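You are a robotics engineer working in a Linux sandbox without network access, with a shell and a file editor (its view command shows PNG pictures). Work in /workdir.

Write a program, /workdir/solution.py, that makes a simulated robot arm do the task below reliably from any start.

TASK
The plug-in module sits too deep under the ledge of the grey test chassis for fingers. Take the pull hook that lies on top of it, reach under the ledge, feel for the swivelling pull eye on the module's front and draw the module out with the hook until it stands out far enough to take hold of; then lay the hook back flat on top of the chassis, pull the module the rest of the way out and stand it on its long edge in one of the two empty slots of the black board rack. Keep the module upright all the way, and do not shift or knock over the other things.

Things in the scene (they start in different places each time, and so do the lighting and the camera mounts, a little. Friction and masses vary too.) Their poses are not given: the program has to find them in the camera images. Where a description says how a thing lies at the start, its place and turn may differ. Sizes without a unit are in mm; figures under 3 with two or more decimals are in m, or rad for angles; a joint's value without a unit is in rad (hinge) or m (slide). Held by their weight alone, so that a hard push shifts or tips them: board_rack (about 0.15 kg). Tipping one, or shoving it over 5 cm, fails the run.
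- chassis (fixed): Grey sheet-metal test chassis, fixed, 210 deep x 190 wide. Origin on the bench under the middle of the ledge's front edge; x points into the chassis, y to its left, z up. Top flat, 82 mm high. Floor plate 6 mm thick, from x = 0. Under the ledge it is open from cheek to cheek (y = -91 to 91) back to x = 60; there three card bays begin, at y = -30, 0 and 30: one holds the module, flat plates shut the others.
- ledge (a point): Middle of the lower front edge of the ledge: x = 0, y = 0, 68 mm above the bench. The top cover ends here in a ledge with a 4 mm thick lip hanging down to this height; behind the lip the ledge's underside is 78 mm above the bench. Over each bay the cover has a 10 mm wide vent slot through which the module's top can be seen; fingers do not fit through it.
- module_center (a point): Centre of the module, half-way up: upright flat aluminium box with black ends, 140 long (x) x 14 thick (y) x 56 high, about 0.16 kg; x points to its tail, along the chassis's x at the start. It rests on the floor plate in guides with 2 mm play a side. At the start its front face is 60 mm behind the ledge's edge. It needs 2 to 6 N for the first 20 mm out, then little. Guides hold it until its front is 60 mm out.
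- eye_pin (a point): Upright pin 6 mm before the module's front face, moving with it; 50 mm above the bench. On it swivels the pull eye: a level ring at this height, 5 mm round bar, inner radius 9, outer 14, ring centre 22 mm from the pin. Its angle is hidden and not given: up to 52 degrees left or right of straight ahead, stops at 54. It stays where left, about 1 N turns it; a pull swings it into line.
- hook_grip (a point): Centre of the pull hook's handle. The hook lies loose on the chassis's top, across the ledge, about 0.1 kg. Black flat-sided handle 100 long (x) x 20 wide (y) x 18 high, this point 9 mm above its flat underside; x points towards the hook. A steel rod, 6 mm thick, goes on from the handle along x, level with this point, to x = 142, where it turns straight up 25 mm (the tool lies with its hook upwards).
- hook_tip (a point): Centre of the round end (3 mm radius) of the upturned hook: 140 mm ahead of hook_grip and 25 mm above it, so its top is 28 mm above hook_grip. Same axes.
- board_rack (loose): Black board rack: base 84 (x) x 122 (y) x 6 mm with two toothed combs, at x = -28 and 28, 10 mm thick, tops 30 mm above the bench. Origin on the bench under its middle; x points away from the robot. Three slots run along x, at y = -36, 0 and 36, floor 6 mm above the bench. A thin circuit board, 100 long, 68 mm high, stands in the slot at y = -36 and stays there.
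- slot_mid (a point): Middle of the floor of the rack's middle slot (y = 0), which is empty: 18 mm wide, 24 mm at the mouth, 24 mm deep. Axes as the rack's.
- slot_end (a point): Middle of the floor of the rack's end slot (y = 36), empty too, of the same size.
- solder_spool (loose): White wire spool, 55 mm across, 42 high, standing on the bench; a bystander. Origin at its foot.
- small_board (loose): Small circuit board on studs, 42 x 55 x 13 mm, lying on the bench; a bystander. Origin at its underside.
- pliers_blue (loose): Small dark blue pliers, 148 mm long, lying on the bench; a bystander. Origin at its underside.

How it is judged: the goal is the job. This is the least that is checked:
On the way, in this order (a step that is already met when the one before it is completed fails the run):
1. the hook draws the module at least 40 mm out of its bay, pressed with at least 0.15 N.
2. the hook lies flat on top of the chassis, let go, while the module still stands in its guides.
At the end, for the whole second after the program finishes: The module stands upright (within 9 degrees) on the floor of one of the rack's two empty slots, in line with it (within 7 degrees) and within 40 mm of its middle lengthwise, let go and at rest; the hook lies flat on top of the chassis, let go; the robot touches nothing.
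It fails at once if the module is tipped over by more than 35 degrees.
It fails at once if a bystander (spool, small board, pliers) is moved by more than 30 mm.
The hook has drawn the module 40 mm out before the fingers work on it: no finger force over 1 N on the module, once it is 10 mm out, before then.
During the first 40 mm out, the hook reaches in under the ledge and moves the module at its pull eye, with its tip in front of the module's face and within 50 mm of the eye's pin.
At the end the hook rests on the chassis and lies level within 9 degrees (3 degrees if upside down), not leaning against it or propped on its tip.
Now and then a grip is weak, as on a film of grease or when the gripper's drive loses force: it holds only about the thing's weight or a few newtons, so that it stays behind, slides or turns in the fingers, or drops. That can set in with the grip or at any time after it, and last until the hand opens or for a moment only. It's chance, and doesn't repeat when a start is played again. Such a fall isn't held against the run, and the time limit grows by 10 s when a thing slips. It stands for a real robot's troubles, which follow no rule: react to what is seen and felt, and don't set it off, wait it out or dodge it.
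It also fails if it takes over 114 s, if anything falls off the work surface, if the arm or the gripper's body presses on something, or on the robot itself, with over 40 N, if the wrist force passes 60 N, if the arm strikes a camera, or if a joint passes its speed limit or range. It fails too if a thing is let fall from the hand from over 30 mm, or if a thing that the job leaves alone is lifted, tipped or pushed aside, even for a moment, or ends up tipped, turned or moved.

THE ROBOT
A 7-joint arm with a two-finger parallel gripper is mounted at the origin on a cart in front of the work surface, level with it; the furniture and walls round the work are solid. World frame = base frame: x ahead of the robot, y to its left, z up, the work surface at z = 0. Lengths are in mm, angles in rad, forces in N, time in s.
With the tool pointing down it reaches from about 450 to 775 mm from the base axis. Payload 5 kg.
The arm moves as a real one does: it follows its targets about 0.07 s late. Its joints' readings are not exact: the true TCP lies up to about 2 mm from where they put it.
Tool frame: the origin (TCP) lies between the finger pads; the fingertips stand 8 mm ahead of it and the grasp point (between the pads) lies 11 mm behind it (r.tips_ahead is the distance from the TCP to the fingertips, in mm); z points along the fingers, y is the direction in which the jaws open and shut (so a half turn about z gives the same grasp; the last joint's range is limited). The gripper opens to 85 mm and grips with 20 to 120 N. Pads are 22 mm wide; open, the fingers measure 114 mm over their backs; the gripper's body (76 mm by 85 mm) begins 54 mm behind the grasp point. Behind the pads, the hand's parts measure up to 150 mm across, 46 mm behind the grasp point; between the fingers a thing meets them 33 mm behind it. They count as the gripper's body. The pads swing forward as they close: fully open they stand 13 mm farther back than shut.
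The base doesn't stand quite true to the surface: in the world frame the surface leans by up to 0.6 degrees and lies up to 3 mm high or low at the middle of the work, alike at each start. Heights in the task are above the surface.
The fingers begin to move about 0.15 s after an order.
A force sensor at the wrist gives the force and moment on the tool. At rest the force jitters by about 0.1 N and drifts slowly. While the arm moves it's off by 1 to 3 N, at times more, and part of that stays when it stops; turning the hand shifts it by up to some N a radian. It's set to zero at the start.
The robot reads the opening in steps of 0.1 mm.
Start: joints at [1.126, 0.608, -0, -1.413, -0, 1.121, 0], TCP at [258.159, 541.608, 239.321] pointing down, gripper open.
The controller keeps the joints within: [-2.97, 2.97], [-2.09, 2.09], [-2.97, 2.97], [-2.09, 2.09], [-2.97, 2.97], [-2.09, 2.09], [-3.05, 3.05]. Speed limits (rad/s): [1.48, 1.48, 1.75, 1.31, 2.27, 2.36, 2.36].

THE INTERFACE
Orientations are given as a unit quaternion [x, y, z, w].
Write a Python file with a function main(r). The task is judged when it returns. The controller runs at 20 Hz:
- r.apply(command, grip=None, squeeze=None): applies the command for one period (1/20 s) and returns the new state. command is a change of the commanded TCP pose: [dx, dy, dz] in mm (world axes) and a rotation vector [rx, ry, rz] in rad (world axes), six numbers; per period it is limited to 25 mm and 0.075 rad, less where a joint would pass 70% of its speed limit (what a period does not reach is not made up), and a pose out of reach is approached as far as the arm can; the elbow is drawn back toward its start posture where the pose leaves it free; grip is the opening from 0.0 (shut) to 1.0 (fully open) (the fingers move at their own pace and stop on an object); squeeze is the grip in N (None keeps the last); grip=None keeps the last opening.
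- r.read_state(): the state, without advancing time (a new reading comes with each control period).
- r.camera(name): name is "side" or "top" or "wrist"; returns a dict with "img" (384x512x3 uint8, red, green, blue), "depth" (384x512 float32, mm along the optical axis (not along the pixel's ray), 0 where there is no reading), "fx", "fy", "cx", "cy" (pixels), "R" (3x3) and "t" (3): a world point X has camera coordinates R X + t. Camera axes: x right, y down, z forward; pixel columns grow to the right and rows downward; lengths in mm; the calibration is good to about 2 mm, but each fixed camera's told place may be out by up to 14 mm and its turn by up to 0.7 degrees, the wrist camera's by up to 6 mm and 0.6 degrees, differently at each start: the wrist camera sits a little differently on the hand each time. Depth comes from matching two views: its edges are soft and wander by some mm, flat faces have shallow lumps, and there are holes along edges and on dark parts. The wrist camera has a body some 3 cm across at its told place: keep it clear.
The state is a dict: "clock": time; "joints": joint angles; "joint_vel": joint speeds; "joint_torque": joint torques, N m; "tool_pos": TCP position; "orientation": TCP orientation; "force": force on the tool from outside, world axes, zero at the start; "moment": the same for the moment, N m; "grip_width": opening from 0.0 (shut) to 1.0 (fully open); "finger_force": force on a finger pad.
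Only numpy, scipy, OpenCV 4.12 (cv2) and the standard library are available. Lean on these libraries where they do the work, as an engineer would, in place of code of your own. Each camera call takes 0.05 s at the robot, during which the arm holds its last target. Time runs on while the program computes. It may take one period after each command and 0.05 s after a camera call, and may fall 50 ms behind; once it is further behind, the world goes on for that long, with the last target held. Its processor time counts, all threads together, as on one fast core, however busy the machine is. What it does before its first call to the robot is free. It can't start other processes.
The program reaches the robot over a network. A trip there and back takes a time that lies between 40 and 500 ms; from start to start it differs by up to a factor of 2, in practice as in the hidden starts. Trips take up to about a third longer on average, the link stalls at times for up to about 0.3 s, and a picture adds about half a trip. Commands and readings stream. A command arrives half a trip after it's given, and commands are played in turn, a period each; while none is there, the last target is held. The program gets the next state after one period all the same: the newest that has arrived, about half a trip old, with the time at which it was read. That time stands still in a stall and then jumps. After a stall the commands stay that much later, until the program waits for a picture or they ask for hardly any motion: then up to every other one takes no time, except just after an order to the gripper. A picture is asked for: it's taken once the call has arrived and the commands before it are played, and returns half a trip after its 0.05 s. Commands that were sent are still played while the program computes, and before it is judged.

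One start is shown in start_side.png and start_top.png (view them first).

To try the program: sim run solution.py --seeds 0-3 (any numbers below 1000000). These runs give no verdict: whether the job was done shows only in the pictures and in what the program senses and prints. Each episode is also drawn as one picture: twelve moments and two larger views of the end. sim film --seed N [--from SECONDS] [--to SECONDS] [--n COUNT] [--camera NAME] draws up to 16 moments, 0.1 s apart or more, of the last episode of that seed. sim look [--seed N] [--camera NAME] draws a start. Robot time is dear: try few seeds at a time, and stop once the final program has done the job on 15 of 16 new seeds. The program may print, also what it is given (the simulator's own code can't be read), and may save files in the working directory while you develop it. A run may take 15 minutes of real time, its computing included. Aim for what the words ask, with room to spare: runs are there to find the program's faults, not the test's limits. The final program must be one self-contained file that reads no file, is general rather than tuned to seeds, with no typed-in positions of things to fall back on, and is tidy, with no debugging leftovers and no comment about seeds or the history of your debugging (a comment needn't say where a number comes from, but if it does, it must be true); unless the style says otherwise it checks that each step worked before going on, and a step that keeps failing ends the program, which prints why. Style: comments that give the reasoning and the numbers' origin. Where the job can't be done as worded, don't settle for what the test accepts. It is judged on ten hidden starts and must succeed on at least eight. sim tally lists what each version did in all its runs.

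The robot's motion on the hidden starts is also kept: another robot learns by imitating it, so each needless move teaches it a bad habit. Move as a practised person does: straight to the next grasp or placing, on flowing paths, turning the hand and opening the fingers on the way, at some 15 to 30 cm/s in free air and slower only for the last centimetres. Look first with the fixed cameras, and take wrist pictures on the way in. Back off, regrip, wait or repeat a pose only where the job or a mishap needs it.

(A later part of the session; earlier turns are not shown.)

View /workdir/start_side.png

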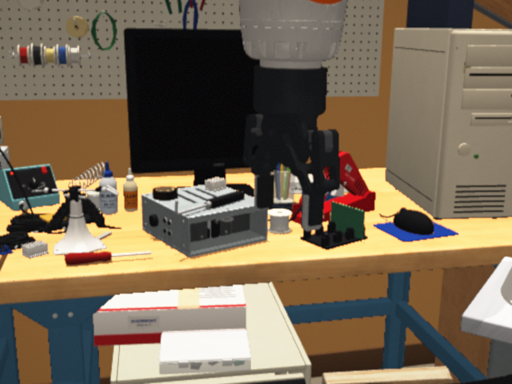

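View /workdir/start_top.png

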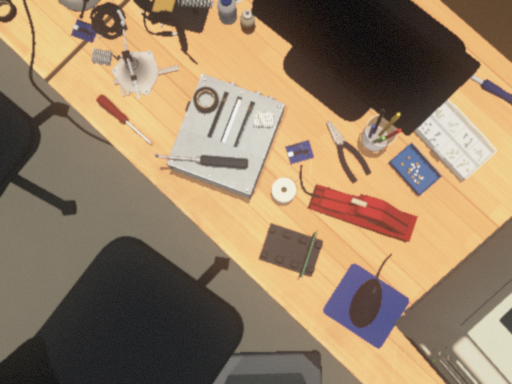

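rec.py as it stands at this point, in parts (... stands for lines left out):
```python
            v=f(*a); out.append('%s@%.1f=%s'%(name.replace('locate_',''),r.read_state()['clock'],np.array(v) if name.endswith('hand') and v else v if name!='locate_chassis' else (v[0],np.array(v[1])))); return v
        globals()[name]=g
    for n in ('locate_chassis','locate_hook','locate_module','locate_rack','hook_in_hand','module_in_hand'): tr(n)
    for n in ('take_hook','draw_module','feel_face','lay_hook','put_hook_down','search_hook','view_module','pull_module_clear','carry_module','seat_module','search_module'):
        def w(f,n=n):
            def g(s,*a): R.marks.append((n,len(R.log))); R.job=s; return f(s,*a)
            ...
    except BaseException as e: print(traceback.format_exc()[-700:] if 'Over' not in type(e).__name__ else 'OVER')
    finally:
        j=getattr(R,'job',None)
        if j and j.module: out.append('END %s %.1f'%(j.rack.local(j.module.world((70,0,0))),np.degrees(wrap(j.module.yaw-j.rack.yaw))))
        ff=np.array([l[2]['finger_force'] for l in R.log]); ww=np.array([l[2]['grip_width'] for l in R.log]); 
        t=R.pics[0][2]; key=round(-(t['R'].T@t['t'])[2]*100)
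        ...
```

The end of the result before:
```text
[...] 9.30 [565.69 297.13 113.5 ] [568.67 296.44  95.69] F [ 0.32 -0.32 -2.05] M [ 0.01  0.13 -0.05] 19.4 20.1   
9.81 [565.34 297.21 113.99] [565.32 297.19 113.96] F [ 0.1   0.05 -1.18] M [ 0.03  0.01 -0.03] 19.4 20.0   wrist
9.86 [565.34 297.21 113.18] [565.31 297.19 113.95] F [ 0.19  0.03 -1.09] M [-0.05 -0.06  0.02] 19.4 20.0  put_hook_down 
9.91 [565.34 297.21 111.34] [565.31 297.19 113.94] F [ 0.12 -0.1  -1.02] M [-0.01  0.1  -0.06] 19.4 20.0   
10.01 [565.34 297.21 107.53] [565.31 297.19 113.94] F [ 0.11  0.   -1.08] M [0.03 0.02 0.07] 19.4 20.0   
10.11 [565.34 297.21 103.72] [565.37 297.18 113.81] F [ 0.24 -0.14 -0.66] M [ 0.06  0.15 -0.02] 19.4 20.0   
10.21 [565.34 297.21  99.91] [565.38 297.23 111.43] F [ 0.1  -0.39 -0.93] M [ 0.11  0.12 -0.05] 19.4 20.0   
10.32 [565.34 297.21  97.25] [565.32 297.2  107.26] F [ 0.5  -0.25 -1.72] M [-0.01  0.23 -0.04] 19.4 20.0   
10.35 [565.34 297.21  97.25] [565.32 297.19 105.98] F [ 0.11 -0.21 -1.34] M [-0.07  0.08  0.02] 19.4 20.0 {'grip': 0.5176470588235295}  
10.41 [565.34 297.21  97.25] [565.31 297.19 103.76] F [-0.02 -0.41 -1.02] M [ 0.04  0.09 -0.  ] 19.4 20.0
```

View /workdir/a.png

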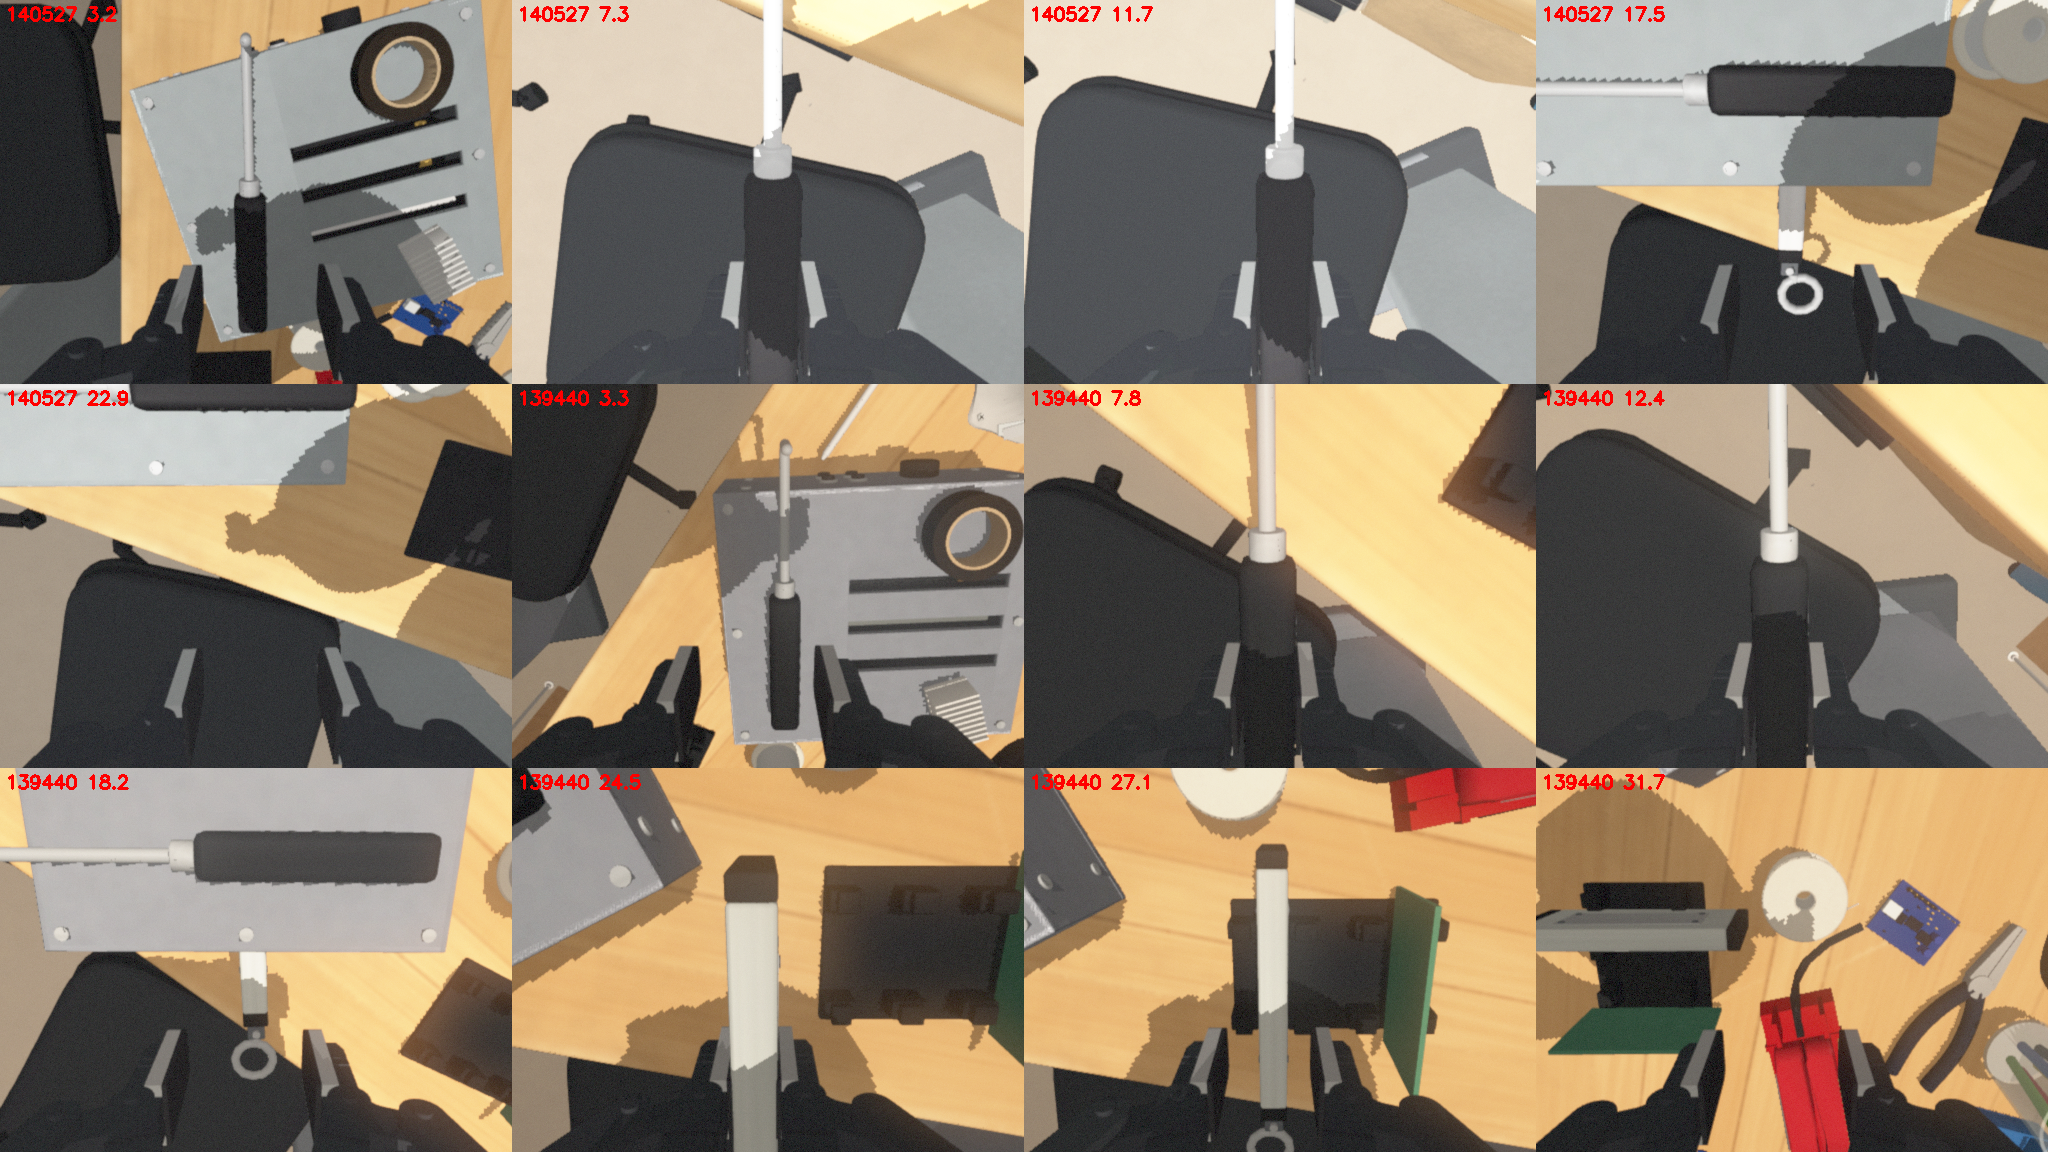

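```bash
cd /workdir; cat > t8.py <<'E'
from t6 import *
ims=[]
for f in sorted(glob.glob('data/e1_*')):
    D=pickle.load(open(f,'rb')); top=Picture(D['top']); c0,h0,r0=survey(top)
    cloud=top.cloud(); sp=cloud[::4,::4].reshape(-1,3); H=height_over(fit_plane(sp[abs(sp[:,2])<35],(12,6,4,3)),cloud)
    X,Y=np.meshgrid(np.arange(100,-200,-.6),np.arange(120,-300,-.6),indexing='ij'); Q=c0.world(np.stack([X,Y,0*X],-1))
    im=top.sample(top.img,Q)[...,::-1].copy(); h=top.sample(H.astype('f4'),Q); im[~(h>-8)]//=2
    for x in range(-150,1,50): cv2.line(im,(0,int((100-x)/.6)),(700,int((100-x)/.6)),(0,255,0))
    for y in range(-200,101,50): cv2.line(im,(int((120-y)/.6),0),(int((120-y)/.6),500),(0,255,0) if y else (0,0,255))
    print(c0,[ (y,int(X[:,0][np.where(h[:,int((120-y)/.6)]>-8)[0].max()])) for y in (30,0,-30,-50,-75,-100)],c0.local(r0.p))
    ims.append(im)
cv2.imwrite('a.png',np.vstack([np.hstack(ims[:3]),np.hstack(ims[3:])]))
E
python3 t8.py 2>/dev/null
```

View /workdir/a.png

```text
(633.7 141.1 -11.4 | -22.04) [(30, -61), (0, -78), (-30, -92), (-50, -98), (-75, -108), (-100, -121)] [ -69.8  -225.72    0.25]
(627.9 161.5 -5.7 | -6.88) [(30, -51), (0, -77), (-30, -103), (-50, -115), (-75, -137), (-100, -153)] [ -92.69 -186.71   -1.55]
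(616.9 120.7 2.0 | -24.63) [(30, -50), (0, -61), (-30, -73), (-50, -82), (-75, -89), (-100, -97)] [ -34.56 -230.77    0.08]
(643.0 126.5 -1.5 | -19.09) [(30, -69), (0, -85), (-30, -106), (-50, -112), (-75, -123), (-100, -133)] [-115.4  -246.88    0.13]
(621.7 121.7 9.8 | -13.36) [(30, -45), (0, -66), (-30, -82), (-50, -99), (-75, -111), (-100, -126)] [-113.9  -249.08    1.66]
(622.6 120.7 17.5 | -22.14) [(30, -56), (0, -67), (-30, -80), (-50, -91), (-75, -97), (-100, -109)] [ -70.73 -229.86   -1.79]
```

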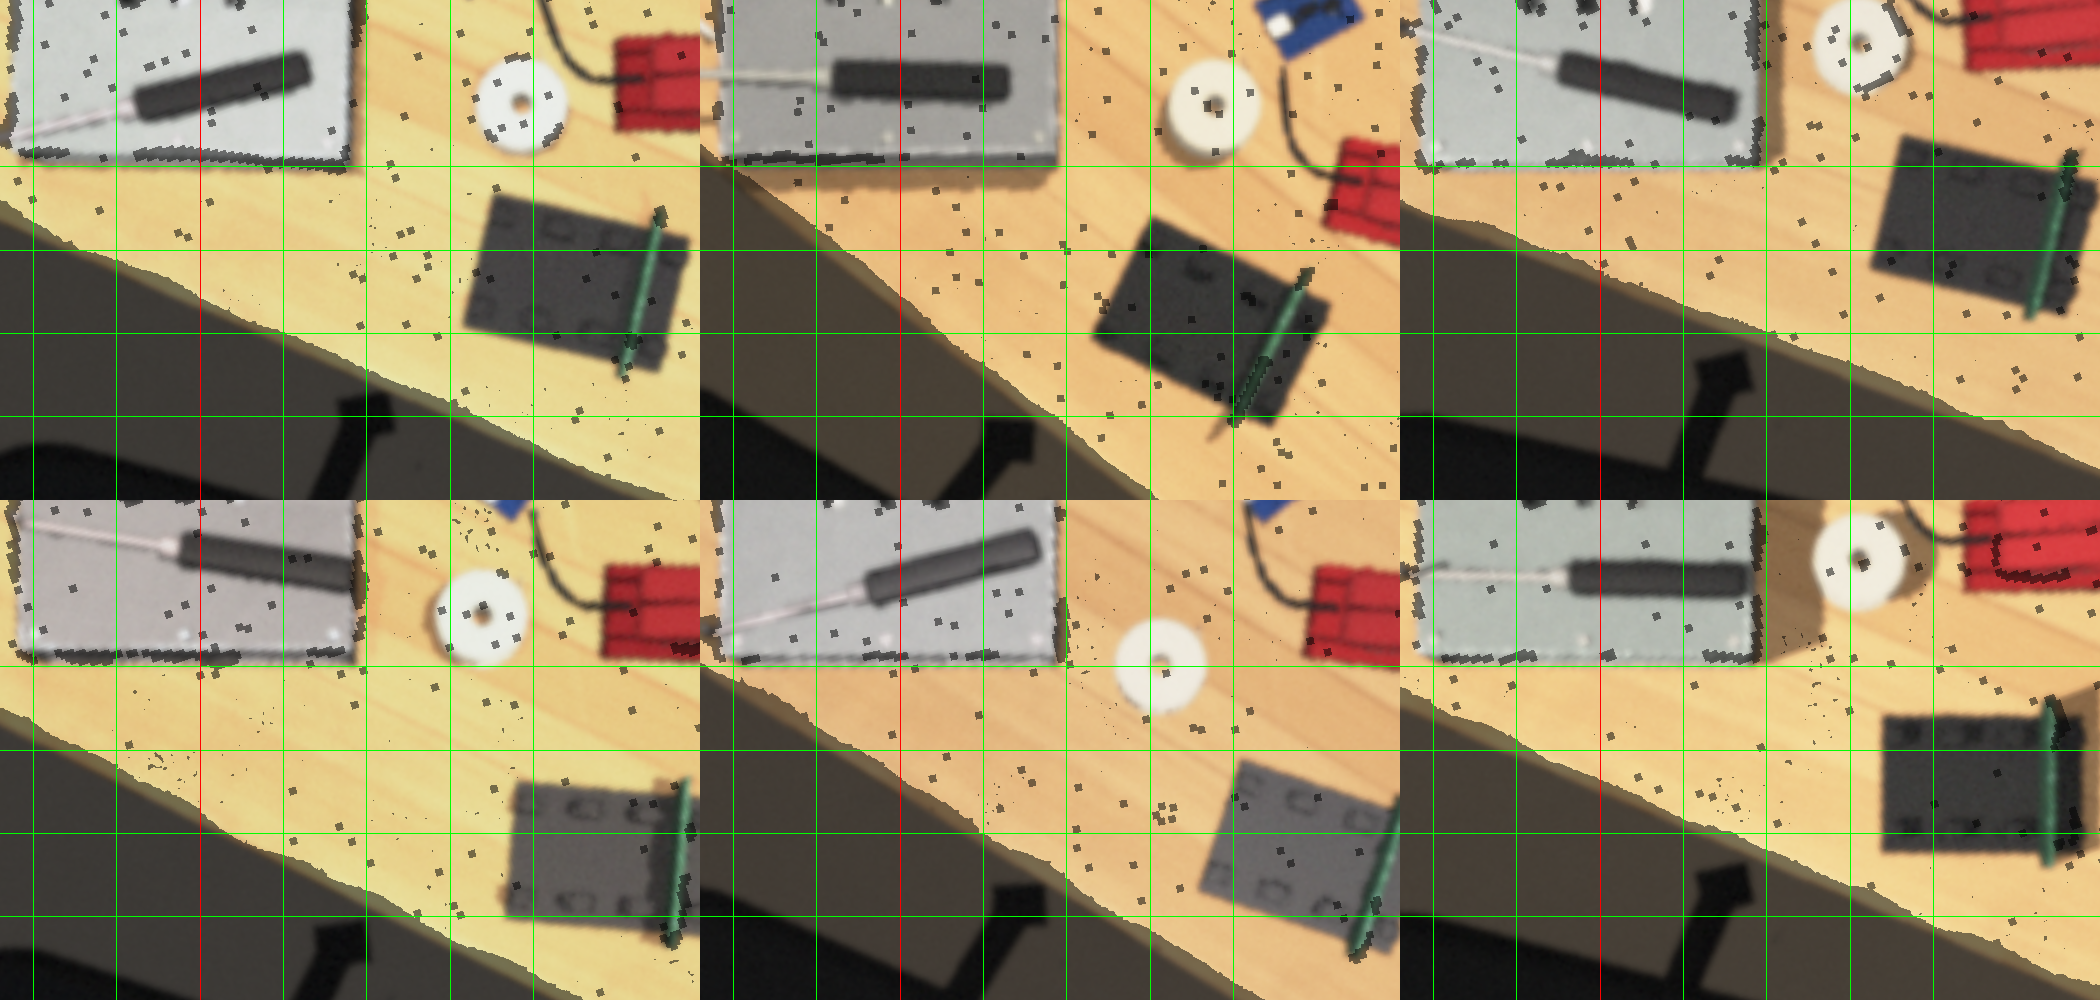

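```bash
cd /workdir; python3 - <<'E'
s=open('solution.py').read()
def rep(a,b):
    global s
    assert s.count(a)==1,(s.count(a),a); s=s.replace(a,b)
rep('''# Grips.  Things are lifted only at their balance point, where a weak grip cannot swing them.
HOOK_GRIP_X = 3.0             # the hook's balance point, from the wrist moment while holding it
''','''# Grips.
HOOK_GRIP_X = 3.0             # its balance point (from the wrist moment), where a slip cannot swing it
''')
rep('''PULL_GRIP_Z = 37.0            # TCP above the module's underside: the hand's wide parts clear the lid
CARRY_GRIP_Z = 26.0           # the pads lie on the module with their whole length
''','''MODULE_GRIP_Z = 37.0          # TCP above the module's underside: fingertips 5 above the combs
''')
a=s.index("def locate_module"); b=s.index("def locate_rack")
s=s[:a]+'''def locate_module(picture, chassis, near):
    """The frame under the middle of the upright module, looked for around the point near; or None.

    Its front must be in the picture; its tail may be hidden in the chassis.
    """
    picture = picture.in_frame(chassis.R, chassis.p)
    cloud = picture.cloud()
    outside = (cloud[..., 0] < -4) | (np.abs(cloud[..., 1]) > LID_WIDE / 2 + 4)
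    top = outside & (np.abs(cloud[..., 2] - MODULE_HIGH - 4) < 8)
    found = []
    for pixels in blobs(top, picture.pixels_across(10, MODULE_HIGH), gap=5):    # without the eye's bracket
        colour = np.median(at_pixels(picture.img, pixels), axis=0)
        box, length, width = bounding_box(picture.on_plane(pixels, np.nanmedian(at_pixels(cloud[..., 2], pixels))))
        if colour.min() > 0.55 * colour.max() and 10 < width < 21 and 22 < length < MODULE_LONG + 15:
            seen = facing_away(chassis.child(box.p, box.yaw))
            found.append((np.hypot(*seen.local(near)[:2]), seen.child(((MODULE_LONG - length) / 2, 0, -MODULE_HIGH))))
    distance, module = min(found, key=lambda f: f[0], default=(np.inf, None))
    return module if distance < 130 else None


'''+s[b:]
rep("    return top_z + MODULE_HIGH, droop","    return top_z * np.cos(droop) + MODULE_HIGH, droop")
rep('''    def look(self):
        """One wrist picture, in the world frame and in the tool frame."""
        raw = self.robot.camera("wrist")
''','''    def look(self, at_grip=False):
        """One wrist picture, in the world frame and in the tool frame.

        The late readings catch up meanwhile; at_grip takes them as the grip's new normal.
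        """
        raw = self.robot.camera("wrist")
        if at_grip:
            self.step()
            self.note_grip()
''')
rep('''        self.orders["grip"] = width / FULL_OPEN
        self.point = np.zeros(3)
''','''        self.orders["grip"] = width / FULL_OPEN
        self.point, self.holding = np.zeros(3), False
''')
rep("        self.mount = self.in_tool = None\n","        self.mount = self.in_tool = None\n        self.holding = False\n")
rep("self.thing_width, self.point = width, np.array(point, float)","self.thing_width, self.point, self.holding = width, np.array(point, float), True")
a=s.index("class Job:"); b=s.index("def main(r)")
s=s[:a]+'''class Job:
    def __init__(self, robot):
        self.arm = Arm(robot)
        self.chassis = self.rack = self.bay = None
        self.rack_side = None       # sign of the rack's y seen from the chassis
        self.rack_gap = None        # |y| of its nearest corner
        self.hook = None            # where the hook lies, if that is known
        self.rest = None            # where it is laid back
        self.module = None          # the middle of the module's underside, if that is known
        self.face = FACE_HOME       # the module's face is at this x or deeper in
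        self.pulling = False        # the hook is up in the eye, or meant to be
        self.hang = 0.0             # how much lower the held thing reaches for being tilted

    def run(self):
        self.find_things()
        for work, name in ((self.hook_work, "drawing the module with the hook"),
                           (self.module_work, "standing the module in the rack")):
            for _ in range(TRIES):
                try:
                    work()
                    break
                except Mishap as mishap:
                    print(f"mishap while {name}: {mishap}")
            else:
                raise Failure(f"{name} went wrong {TRIES} times")

    def find_things(self):
        top = Picture(self.arm.robot.camera("top"))
        self.arm.calibrate_camera()
        rough, hook, rack = survey(top)
        self.arm.open(OPEN)
        self.arm.move(self.hook_viewpoint(Frame([*hook.p[:2], LID_Z + HANDLE_HIGH / 2], hook.yaw)))
        picture, _ = self.arm.look()
        self.chassis, in_vents = locate_chassis(picture, rough)
        self.bay = BAYS[np.argmax(in_vents + vent_brightness(top, rough))]
        self.rack = self.chassis.child((*rough.local(rack.p)[:2], 0), rack.yaw - rough.yaw)
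        self.rack_side = np.sign(rough.local(rack.p)[1])
        self.rack_gap = np.abs(rough.local(rack.world(grid((-42, 42), (-61, 61), 0)))[..., 1]).min()
        self.hook = locate_hook(picture, self.chassis)
        # The hook goes back across the ledge as it lay, behind the hand that takes the
        # module (38 past LEDGE_CLEAR) and with its handle in that hand's picture.
        side = np.sign(wrap(hook.yaw - rough.yaw))
        self.rest = self.chassis.child((45, self.bay / 2 - 30 * side, LID_Z + HANDLE_HIGH / 2), side * np.pi / 2)

    def to(self, x, y, z, speed=FAST, blend=0.0, turn=0.0):
        """The leg to a place given in the chassis's frame, with the hand pointing into it."""
        return leg(self.chassis.child((x, y, z), turn), (0, 0, 0), speed, blend)

    def where(self, measured=False):
        """The working point in the chassis's frame."""
        return self.chassis.local(self.arm.frame(measured).p)

    def turn(self):
        return wrap(self.arm.pose[3] - self.chassis.yaw)

    def vertically(self, z, speed=200.0, blend=20.0):
        """The leg straight up or down to z above the bench."""
        return self.to(*self.where()[:2], z, speed, blend, self.turn())

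    def rise(self, z):
        """Legs that bring the working point up to z, if it is lower."""
        return [self.vertically(z)] if self.where()[2] < z else []

    # ------------------------------------------------------------------------ hook
    # While the hook is held, the working point is the top of its tip.

    def hook_work(self):
        """Get the module standing out and the hook lying on the lid, whichever is still to do."""
        if self.hook is None and not self.arm.holding:
            self.search_hook()
        if not self.module_stands_out():
            if not self.arm.holding:
                self.take_hook()
            self.draw_module()
            self.lay_hook(self.unhook())
        elif not self.hook_on_lid():
            self.take_hook()
            self.lay_hook(self.lift())
        self.view_module()
        if not self.hook_on_lid():
            raise Mishap("the hook does not lie on the lid")
        if not self.module_stands_out():
            raise Mishap("the module does not stand out far enough")

    def hook_on_lid(self):
        return self.hook is not None and self.chassis.local(self.hook.p)[2] > LID_Z

    def module_stands_out(self):
        return self.module is not None and self.chassis.local(self.module.p)[0] - MODULE_LONG / 2 < FACE_ENOUGH

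    @staticmethod
    def hook_viewpoint(hook):
        """From here the wrist camera sees the whole hook, and most of the lid around it."""
        return leg(hook, (45, 0, 112))

    def take_hook(self):
        # Hold the handle forward of its balance point only if the pull would else end out of reach.
        for grip_x in np.arange(HOOK_GRIP_X, 38, 2):
            hand = self.chassis.world((FACE_OUT - TIP_LEAD - TIP_X + grip_x, self.bay, 0))
            if np.hypot(*hand[:2]) > NEAREST + 3:
                break
        hook, self.hook, self.hang, self.pulling = self.hook, None, 0.0, False
        # Stay above the lid until over the handle, should that lie on the bench.
        above = max(30, LID_Z + 25 - self.chassis.local(hook.p)[2])
        self.arm.move(leg(hook, (grip_x, 0, above), 220, 12), leg(hook, (grip_x, 0, 15), 200),
                      leg(hook, (grip_x, 0, HOOK_GRIP_Z), 100))
        self.arm.grasp(HANDLE_WIDE, (TIP_X - grip_x, 0, TIP_TOP - HOOK_GRIP_Z))

    def measure_hook(self, after_falter=False):
        """Take the hook's place in the fingers from a picture; True if it is fit for work.

        Tip up, the handle's end would touch the bench (5 mm in 190); tip down, the eye could
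        slide off.  Sunk by over 7, less than half of the handle is left between the pads.
        """
        seen = hook_in_hand(self.arm.look(after_falter)[1])
        held = seen is not None and not self.arm.lost()
        if held:
            self.arm.point[[0, 2]] = seen[:2]
        if self.pulling:
            self.face = min(self.face, self.where()[0] + TIP_LEAD)
        if not held:
            self.arm.release()
            raise Mishap("the hook left the fingers")
        ahead, up, droop = seen
        self.hang = (TIP_X + HANDLE_LONG / 2) * max(0, -droop)
        sunk = TIP_TOP - HOOK_GRIP_Z - up - ahead * droop
        return not self.arm.weak() and -0.026 < droop < 0.09 and sunk < 7 and ahead < TIP_X + 8

    def check_hook(self, after_falter=False):
        """Put the hook down for a fresh grip unless it is fit, or the module is as good as out."""
        if not self.measure_hook(after_falter) and not (self.pulling and self.face < -10):
            self.put_hook_down()
            raise Mishap("the hook slipped in the fingers")

    def carry_hook(self, *legs, stop_if=lambda: False):
        """Follow the legs, looking at the hook whenever the grip falters; False if stop_if ended it."""
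        while legs:
            legs = self.arm.move(*legs, stop_if=lambda: stop_if() or self.arm.faltered())
            if legs:
                self.check_hook(after_falter=True)
                if stop_if():
                    return False
        return True

    def outside(self):
        """An x for the tip that is clear of both the ledge and the eye, which reaches 42 before the face."""
        return max(min(-28, self.face - 52), FACE_OUT - TIP_LEAD)

    def withdraw(self):
        """Legs that take a low hook out from under the ledge and the eye."""
        x, y, top = self.where()
        if top > LID_Z or abs(y) > LID_WIDE / 2:
            return []
        low = max(TOP_UNDER, self.top_over(0))
        return [self.vertically(low, 80, 3), self.to(min(x, self.outside()), y, low, 150, 10, self.turn())]

    def lift(self):
        """Legs that take the hook from wherever it is up to travelling height."""
        legs = self.withdraw()
        x, y, _ = self.chassis.local(legs[-1].p) if legs else self.where()
        return legs + [self.to(x, y, TOP_TRAVEL + self.hang, 180, 22, self.turn())]

    def draw_module(self):
        # Come in beside the eye, which reaches 31 to either side: on the rack's side, where
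        # the bench is deeper, unless the bay is next to the rack.
        side = -self.rack_side if self.bay * self.rack_side > 0 else self.rack_side
        beside, disturbed = self.bay + 40 * side, self.face < FACE_HOME
        y, top = (self.bay, TOP_UNDER) if disturbed else (beside, TOP_SWEEP)
        way = self.withdraw()
        if not way or abs(self.turn()) > 0.8:
            way = [*self.lift(), self.to(self.outside(), y, TOP_TRAVEL, FAST, 45)]
        self.pulling = False
        self.carry_hook(*way, self.to(self.outside(), y, top, 220))
        self.check_hook()
        way = self.feel_face(beside) if disturbed else []
        face = self.face

        # The eye's angle is unknown, so feel across its whole swing with the upright.  The
        # stroke slants outward to push square to the swing, and ends 17 (the eye's radius
        # and the rod's) from where the eye's centre is at 45 degrees.  The eye is then
        # between 45 and 52 degrees, short of its stop and known to 2 mm, wherever it was.
        sweep = [self.to(face - 15, beside, TOP_SWEEP, 150, 8),
                 self.to(face - 27, self.bay + 0.5 * side, TOP_SWEEP, 70, 1)]
        # Dip under the bar and come up through the ring, 22 from the pin at 46 degrees.
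        eye_x, eye_y = face - 21.3, self.bay - 15.8 * side
        hook_in = [self.to(face - 28, self.bay + 3 * side, TOP_UNDER, 70, 3),
                   self.to(eye_x, eye_y, TOP_UNDER, 70, 3),
                   self.to(eye_x, eye_y, TOP_HOOKED, 50, 4)]
        # Swing the eye into line and pull, slowly until the late readings can tell how it goes.
        end = FACE_OUT - TIP_LEAD
        pull = [self.to(face - 31, self.bay - 8 * side, TOP_HOOKED, 50, 8),
                self.to(face - 40, self.bay, TOP_HOOKED, 50, 8),
                self.to(max(face - TIP_LEAD - 48, end + 1), self.bay, TOP_HOOKED, 50),
                self.to(end, self.bay, TOP_HOOKED, 140)]

        # The module needs 2 N or more for 20 mm, then little.  That fall in drag proves the
        # catch: a missed eye gives no drag, a slipping handle an even one.
        tight, loose = [], []

        def no_breakaway():
            self.pulling |= self.where()[2] > TOP_HOOKED - 1
            out = FACE_HOME - TIP_LEAD - self.where(measured=True)[0]
            if self.pulling and face > FACE_HOME - 5:
                if 7 < out < 16:
                    tight.append(self.drag())
                elif out > 27 and len(loose) < 3:
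                    loose.append(self.drag())
            return len(loose) == 3 and len(tight) > 0 and np.median(tight) - np.median(loose) < 0.45

        if not self.carry_hook(*way, *sweep, *hook_in, *pull, stop_if=no_breakaway):
            raise Mishap("the module was not felt to come loose")
        self.check_hook()
        self.pulling = False

    def drag(self):
        """Force on the hook's tip along the chassis's x, plus an offset.

        The moment is much steadier than the force reading; the sensor sits about 0.16 m
        above the eye (the ratio of the two in recorded pulls).
        """
        return -(self.arm.state["moment"] @ self.chassis.R[:, 1]) / 0.16

    def feel_face(self, beside):
        """Find a module that an earlier try may have moved; returns legs to beside it.

        The tip creeps in below the eye until it is felt to push the module.  Felt or not,
        the face is then at the tip, as the creep ends just short of the face at home.
        """
        self.carry_hook(self.to(self.face - 12, self.bay, TOP_UNDER, 120))
        self.arm.wait(0.5)
        free = self.drag()
        self.arm.move(self.to(FACE_HOME - 6, self.bay, TOP_UNDER, 25),
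                      stop_if=lambda: self.arm.lost() or free - self.drag() > 0.6)
        pushed_to = self.where()[0] + 3
        self.face = pushed_to if pushed_to < FACE_HOME - 3.5 else FACE_HOME
        return [self.to(self.face - 15, self.bay, TOP_UNDER, 100, 5),
                self.to(self.face - 22, beside, TOP_UNDER, 120, 4),
                self.to(self.face - 22, beside, TOP_SWEEP, 80, 4)]

    def top_over(self, support):
        """Height of the hook's top at which its lowest point is just above that support."""
        return support + TOP_LYING + LET_GO_GAP + self.hang

    def unhook(self):
        """Legs that ease the pull, dip out of the eye and rise beside it, away from the robot."""
        x, low = FACE_OUT - TIP_LEAD + 5, max(TOP_UNDER - 1, self.top_over(0) - 1)
        y = max((self.bay - 32, self.bay + 32), key=lambda y: np.hypot(*self.chassis.world((x, y, 0))[:2]))
        return [self.to(x, self.bay, TOP_HOOKED, 70, 3), self.to(x, self.bay, low, 90, 3),
                self.to(x, y, low, 150, 12), self.to(x, y, TOP_TRAVEL + 5, FAST, 55)]

    def lay_hook(self, way):
        """Take the hook along the way to its resting place and let go.

        A weak grip is no reason to give up here: the lid is where it would be put down anyway.
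        """
        def down():
            z = self.top_over(-HANDLE_HIGH / 2)
            return [leg(self.rest, (TIP_X, 0, z + 30), FAST, 20), leg(self.rest, (TIP_X, 0, z + 8), 120),
                    leg(self.rest, (TIP_X, 0, z), 40)]

        self.set_down(way, down, self.measure_hook)
        self.arm.release()

    def set_down(self, way, down, measure):
        """Follow the way and the legs that down() gives, measuring anew whenever the grip falters."""
        legs = way + down()
        while legs:
            left = len(self.arm.move(*legs, stop_if=self.arm.faltered))
            if left:
                measure(after_falter=True)
            legs = (way + down())[-left:] if left else []

    def put_hook_down(self):
        """Lay the hook on the nearest safe place, so as to take it afresh."""
        hand_x, _, hand_z = self.chassis.local(self.arm.pose[:3])
        self.pulling = False
        if hand_x > 20:
            self.arm.move(self.vertically(self.top_over(LID_Z), 40), stop_if=self.arm.lost)
            self.arm.release()
        elif hand_z < LID_Z and self.face > 45 and (self.arm.weak() or self.arm.point[0] > TIP_X + 8):
            # Too loose to lift.  The bench ends close before the ledge (45 to 115 in the top
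            # pictures), so slant the hook, tip well inside and handle toward the rack.
            low, slant = max(TOP_UNDER, self.top_over(0)), -0.6 * self.rack_side
            x, y = min(43, self.face - 10), (min(self.rack_gap, 155) - 134) * self.rack_side
            self.arm.move(self.vertically(low, 100, 3), self.to(x, y, low, 150, 3, slant),
                          self.to(x, y, self.top_over(0), 30, 0, slant), stop_if=self.arm.lost)
            self.arm.release()
        else:
            self.lay_hook(self.lift())

    def search_hook(self):
        """Look for the hook: where the hand let go, then before the ledge, then on the lid."""
        x, y, _ = self.where()
        here = self.chassis.child((x, y, LID_Z + (100 if x > -30 else 60)), self.turn())
        for view in (leg(here, (25, 0, 0)), self.to(-70, 0, 210), self.hook_viewpoint(self.rest)):
            self.arm.move(*self.rise(LID_Z + 45), view)
            picture, _ = self.arm.look()
            self.hook = locate_hook(picture, self.chassis)
            self.module = locate_module(picture, self.chassis, self.to(0, self.bay, 0).p) or self.module
            if self.hook is not None:
                return
        raise Failure("the hook is nowhere to be seen")

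    def view_module(self):
        """On the way to the module, check both that it stands out and that the hook lies."""
        view = self.to(LEDGE_CLEAR, self.bay, LID_Z + 50)
        self.arm.move(*self.rise(LID_Z + 45), view)
        picture, _ = self.arm.look()
        self.hook, self.module = locate_hook(picture, self.chassis), locate_module(picture, self.chassis, view.p)
        if self.module is None:
            self.face = max(self.face, -30)         # with more than that out it would have been seen
        else:
            self.face = self.chassis.local(self.module.p)[0] - MODULE_LONG / 2 - 4

    # ------------------------------------------------------------------------ module
    # While the module is held, the working point is the middle of its underside.

    def module_work(self):
        if self.module is None:
            self.search_module()
            if self.module_in_slot():
                return
        self.carry_module(self.take_module())
        self.seat_module()
        if not self.module_in_slot():
            raise Mishap("the module does not stand in the slot")

    def take_module(self):
        """Grip it as near its middle as the ledge allows; returns the legs that draw it clear."""
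        module, self.module, self.hang = self.module, None, 0.0
        x, y, z = self.chassis.local(module.p)
        inside = x + MODULE_LONG / 2 > -5 and abs(y) < LID_WIDE / 2
        if inside and x > 0:
            # It sits a little askew in its guides; closing on the bay's line straightens it.
            y, z = self.bay, FLOOR_Z
            module = self.chassis.child((x, y, z))
        short = max(0, x - LEDGE_CLEAR) if inside else 0
        self.arm.move(leg(module, (-short, 0, MODULE_HIGH + 40), 220, 12), leg(module, (-short, 0, MODULE_HIGH), 220),
                      leg(module, (-short, 0, MODULE_GRIP_Z), 120))
        self.arm.grasp(MODULE_THICK, (short, 0, -MODULE_GRIP_Z))
        if not inside:
            return []
        # Straight back until the tail is 15 out of the guides, then bearing toward the rack.
        # The lip leaves no room to lift before the tail is out.
        out_y = self.rack_side * min(self.rack_side * y + 35, 60)
        return [self.to(min(x, FACE_HOME - 15 - MODULE_LONG / 2), y, z + 0.7, 130, 8),
                self.to(CLEAR_X, out_y, z + 1.2, 160, 6)]

    def measure_module(self, in_tool=None, after_falter=False):
        """Take the module's place in the fingers from a picture; True if it is fit to carry on."""
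        seen = module_in_hand(in_tool or self.arm.look(after_falter)[1])
        if seen is None or self.arm.lost():
            self.arm.release()
            raise Mishap("the module left the fingers")
        height, droop = seen
        fit = not self.arm.weak() and abs(droop) < 0.15
        # Keep its lower end at the height asked for, unless that end may be resting on
        # something: lifting would then only tip it further.
        self.hang = (MODULE_LONG / 2 * abs(droop) + self.arm.point[0] * droop) * fit
        self.arm.point[2] = -height - self.hang
        return fit

    def carry_module(self, floor):
        """Draw it clear, lift it and take the rack's picture where the module hides none of it."""
        x, y, _ = self.chassis.local(floor[-1].p) if floor else self.where()
        view = self.rack.child((-15, SLOT_Y + 60, CARRY_Z))
        air = [self.to(x - 3, y + 10 * self.rack_side, CARRY_Z, 180, 15) if floor else self.vertically(CARRY_Z, 150, 12)]
        corner = LID_WIDE / 2 + 22
        if self.chassis.local(view.p)[0] > CLEAR_X and y * self.rack_side < corner:
            air.append(self.to(CLEAR_X - 3, corner * self.rack_side, CARRY_Z, 180, 25))     # round the chassis's corner
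        air.append(leg(view, (0, 0, 0), 180))

        legs = floor + air
        while legs:
            legs = self.arm.move(*legs, stop_if=self.arm.faltered)
            if legs and len(legs) > len(air) and self.where()[0] > -30:
                self.arm.release()      # the floor plate and the bench still carry it
                raise Mishap("the grip faltered in pulling the module")
            if legs and not self.measure_module(after_falter=True):
                self.put_module_down(legs[:-len(air)])
        picture, in_tool = self.arm.look()
        self.rack = locate_rack(picture, self.rack)
        if not self.measure_module(in_tool):
            self.put_module_down([])

    def lower_module(self, place, way):
        """Follow the way, stand the module on the place and let go; a tilt is pressed out on the way down."""
        def down():
            z = LET_GO_GAP - max(0, self.hang - 3)
            return [leg(place, (0, 0, z + 7), 90), leg(place, (0, 0, z), 35)]

        self.set_down(way, down, self.measure_module)
        self.arm.release(AJAR)

    def put_module_down(self, floor):
        """Stand it for a fresh grip between chassis and rack, where the bench is deep enough."""
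        stand = self.chassis.child((CLEAR_X + 2, self.rack_side * min(self.rack_gap - 42, 115), 0))
        z = self.chassis.local(floor[-1].p)[2] if floor else self.where()[2]
        self.lower_module(stand, floor + [leg(stand, (0, 0, max(z, LET_GO_GAP + 7)), 100, 8)])
        raise Mishap("the module slipped in the fingers")

    def seat_module(self):
        # In the middle of the slot, or up to 20 farther out if the hand would be out of reach.
        for shift in range(0, 22, 2):
            slot = self.rack.child((shift, SLOT_Y, FLOOR_Z))
            if np.hypot(*slot.world(-self.arm.point)[:2]) > NEAREST + 5:
                break
        # The combs' tops are 24 above the slot's floor: be in line 8 before that.
        self.lower_module(slot, [leg(slot, (0, 0, CARRY_Z - FLOOR_Z), 160, 12)])
        self.arm.move(self.vertically(FLOOR_Z + MODULE_HIGH + 45))
        self.module = locate_module(self.arm.look()[0], self.chassis, slot.p)

    def module_in_slot(self):
        if self.module is None:
            return False
        x, y, z = self.rack.local(self.module.p)
        in_line = abs(wrap(self.module.yaw - self.rack.yaw)) < 0.08
        return in_line and abs(x) < 35 and abs(y - SLOT_Y) < 5 and abs(z - FLOOR_Z) < 4

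    def search_module(self):
        here = self.chassis.child((*self.where()[:2], 0), self.turn())
        self.arm.open(OPEN)
        self.arm.move(*self.rise(LID_Z + 30), leg(here, (10, 0, LID_Z + 65)))
        self.module = locate_module(self.arm.look()[0], self.chassis, here.p)
        if self.module is None:
            raise Failure("the module no longer stands upright where it was let go")


'''+s[b:]
rep("SLOT_Y = 36.0 ","CLEAR_X = -84.0               # x of the module's middle with its tail 14 clear of the chassis\nSLOT_Y = 36.0 ")
open('solution.py','w').write(s)
s=open('rec.py').read()
s=s.replace("'pull_module_clear'","'take_module','put_module_down'").replace("j.module.world((70,0,0))","j.module.p")
open('rec.py','w').write(s)
E
cat solution.py rec.py > run.py; sim run run.py --seeds 0-5
```

```text
seed 0: ran (25.44 s)
  peaks (forces smoothed over 0.04 s; joint_speed as a share of its limit): {'wrist_N': 7.04, 'joint_speed': 0.51}
  printed:
    done: the module stands in the rack and the hook lies on the chassis
    log 140527 bay -30.0 chassis@3.6=((606.0 120.1 2.4 | -23.06), array([0.7 , 0.22, 0.  ])); hook@3.6=(632.1 73.5 93.4 | 53.22); hook_in_hand@7.6=[135.4   25.77  -0.  ]; hook_in_hand@12.1=[135.63  25.63  -0.  ]; hook@17.9=(630.3 60.9 93.4 | 66.74); module@17.9=(608.7 86.2 8.4 | -25.20); rack@21.7=(484.3 -75.4 2.4 | -36.87); module_in_hand@21.7=[36.98  0.01]; module@24.1=(506.4 -47.8 7.2 | -36.69); END [ 1.12 35.34  4.8 ] 0.2
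seed 1: ran (27.1 s)
  peaks (forces smoothed over 0.04 s; joint_speed as a share of its limit): {'wrist_N': 6.5, 'joint_speed': 0.51}
  printed:
    done: the module stands in the rack and the hook lies on the chassis
    log 139440 bay 0.0 chassis@3.8=((636.4 141.8 2.5 | -5.80), array([0.41, 0.72, 0.25])); hook@3.8=(674.8 119.2 93.5 | 82.52); hook_in_hand@8.3=[134.69  26.34  -0.  ]; hook_in_hand@12.8=[134.71  26.28  -0.  ]; hook@18.7=(678.7 108.3 93.5 | 84.58); module@18.7=(653.2 137.4 9.1 | -4.19); rack@23.2=(523.6 -30.6 2.5 | -32.41); module_in_hand@23.2=[36.41  0.  ]; module@25.7=(543.6 -1.4 7.7 | -32.88); END [ 1.22 35.34  5.26] -0.5
seed 2: ran (26.45 s)
  peaks (forces smoothed over 0.04 s; joint_speed as a share of its limit): {'wrist_N': 7.32, 'joint_speed': 0.51}
  printed:
    done: the module stands in the rack and the hook lies on the chassis
    log 143213 bay -30.0 chassis@3.8=((612.8 118.4 2.0 | -21.58), array([0.65, 0.26, 0.02])); hook@3.8=(637.9 63.4 93.0 | 67.00); hook_in_hand@8.1=[134.93  26.37  -0.01]; hook_in_hand@12.7=[134.97  26.45  -0.01]; hook@18.6=(638.9 60.3 93.0 | 69.15); module@18.6=(618.5 84.8 8.0 | -23.17); rack@22.6=(461.3 -69.6 2.0 | -21.37); module_in_hand@22.6=[36.9 -0. ]; module@25.0=(474.2 -36.7 7.2 | -21.71); END [-0.05 35.29  5.27] -0.3
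seed 3: ran (26.39 s)
  peaks (forces smoothed over 0.04 s; joint_speed as a share of its limit): {'wrist_N': 6.57, 'joint_speed': 0.53}
  printed:
    done: the module stands in the rack and the hook lies on the chassis
    log 142530 bay 30.0 chassis@3.7=((621.2 132.7 2.0 | -12.72), array([0.28, 0.11, 0.97])); hook@3.7=(661.2 85.3 93.0 | 92.40); hook_in_hand@8.2=[135.6   26.61  -0.01]; hook_in_hand@12.7=[135.63  26.5   -0.  ]; hook@18.5=(662.5 108.7 93.0 | 77.71); module@18.5=(644.9 156.8 9.1 | -8.57); rack@22.5=(453.6 -82.3 2.0 | -31.17); module_in_hand@22.5=[35.73  0.01]; module@25.0=(477.0 -55.1 7.2 | -31.90); END [ 5.96 35.43  5.21] -0.7
seed 4: ran (26.08 s)
  peaks (forces smoothed over 0.04 s; joint_speed as a share of its limit): {'wrist_N': 7.59, 'joint_speed': 0.52}
  printed:
    done: the module stands in the rack and the hook lies on the chassis
    log 138746 bay 0.0 chassis@3.5=((643.2 139.1 2.2 | -21.66), array([0.31, 0.8 , 0.09])); hook@3.5=(670.7 101.4 93.2 | 82.15); hook_in_hand@8.2=[135.86  25.23  -0.  ]; hook_in_hand@12.6=[135.52  25.2   -0.  ]; hook@18.4=(674.8 95.4 93.2 | 68.65); module@18.4=(658.6 131.6 7.5 | -18.97); rack@22.3=(497.9 -48.5 2.2 | -33.53); module_in_hand@22.3=[37.21  0.  ]; module@24.7=(511.8 -17.6 6.3 | -33.69); END [-5.42 33.49  4.02] -0.2
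seed 5: ran (27.42 s)
  peaks (forces smoothed over 0.04 s; joint_speed as a share of its limit): {'wrist_N': 6.4, 'joint_speed': 0.51}
  printed:
    done: the module stands in the rack and the hook lies on the chassis
    log 141989 bay -30.0 chassis@4.2=((643.9 126.4 1.8 | -18.06), array([0.72, 0.12, 0.  ])); hook@4.2=(676.2 67.0 92.8 | 62.98); hook_in_hand@8.7=[135.52  25.98  -0.  ]; hook_in_hand@13.4=[135.68  25.97  -0.  ]; hook@19.4=(673.1 70.1 92.8 | 72.32); module@19.4=(650.5 94.6 8.2 | -18.87); rack@23.4=(455.7 -70.1 1.8 | -22.81); module_in_hand@23.4=[36.71  0.  ]; module@26.0=(470.5 -38.5 7.2 | -22.22); END [ 1.39 34.91  5.41] 0.6
seed 0 drawn, picture: /workdir/pics/film_39_0.png
seed 1 drawn, picture: /workdir/pics/film_39_1.png
seed 2 drawn, picture: /workdir/pics/film_39_2.png
seed 3 drawn, picture: /workdir/pics/film_39_3.png
seed 4 drawn, picture: /workdir/pics/film_39_4.png
seed 5 drawn, picture: /workdir/pics/film_39_5.png
6 run
```

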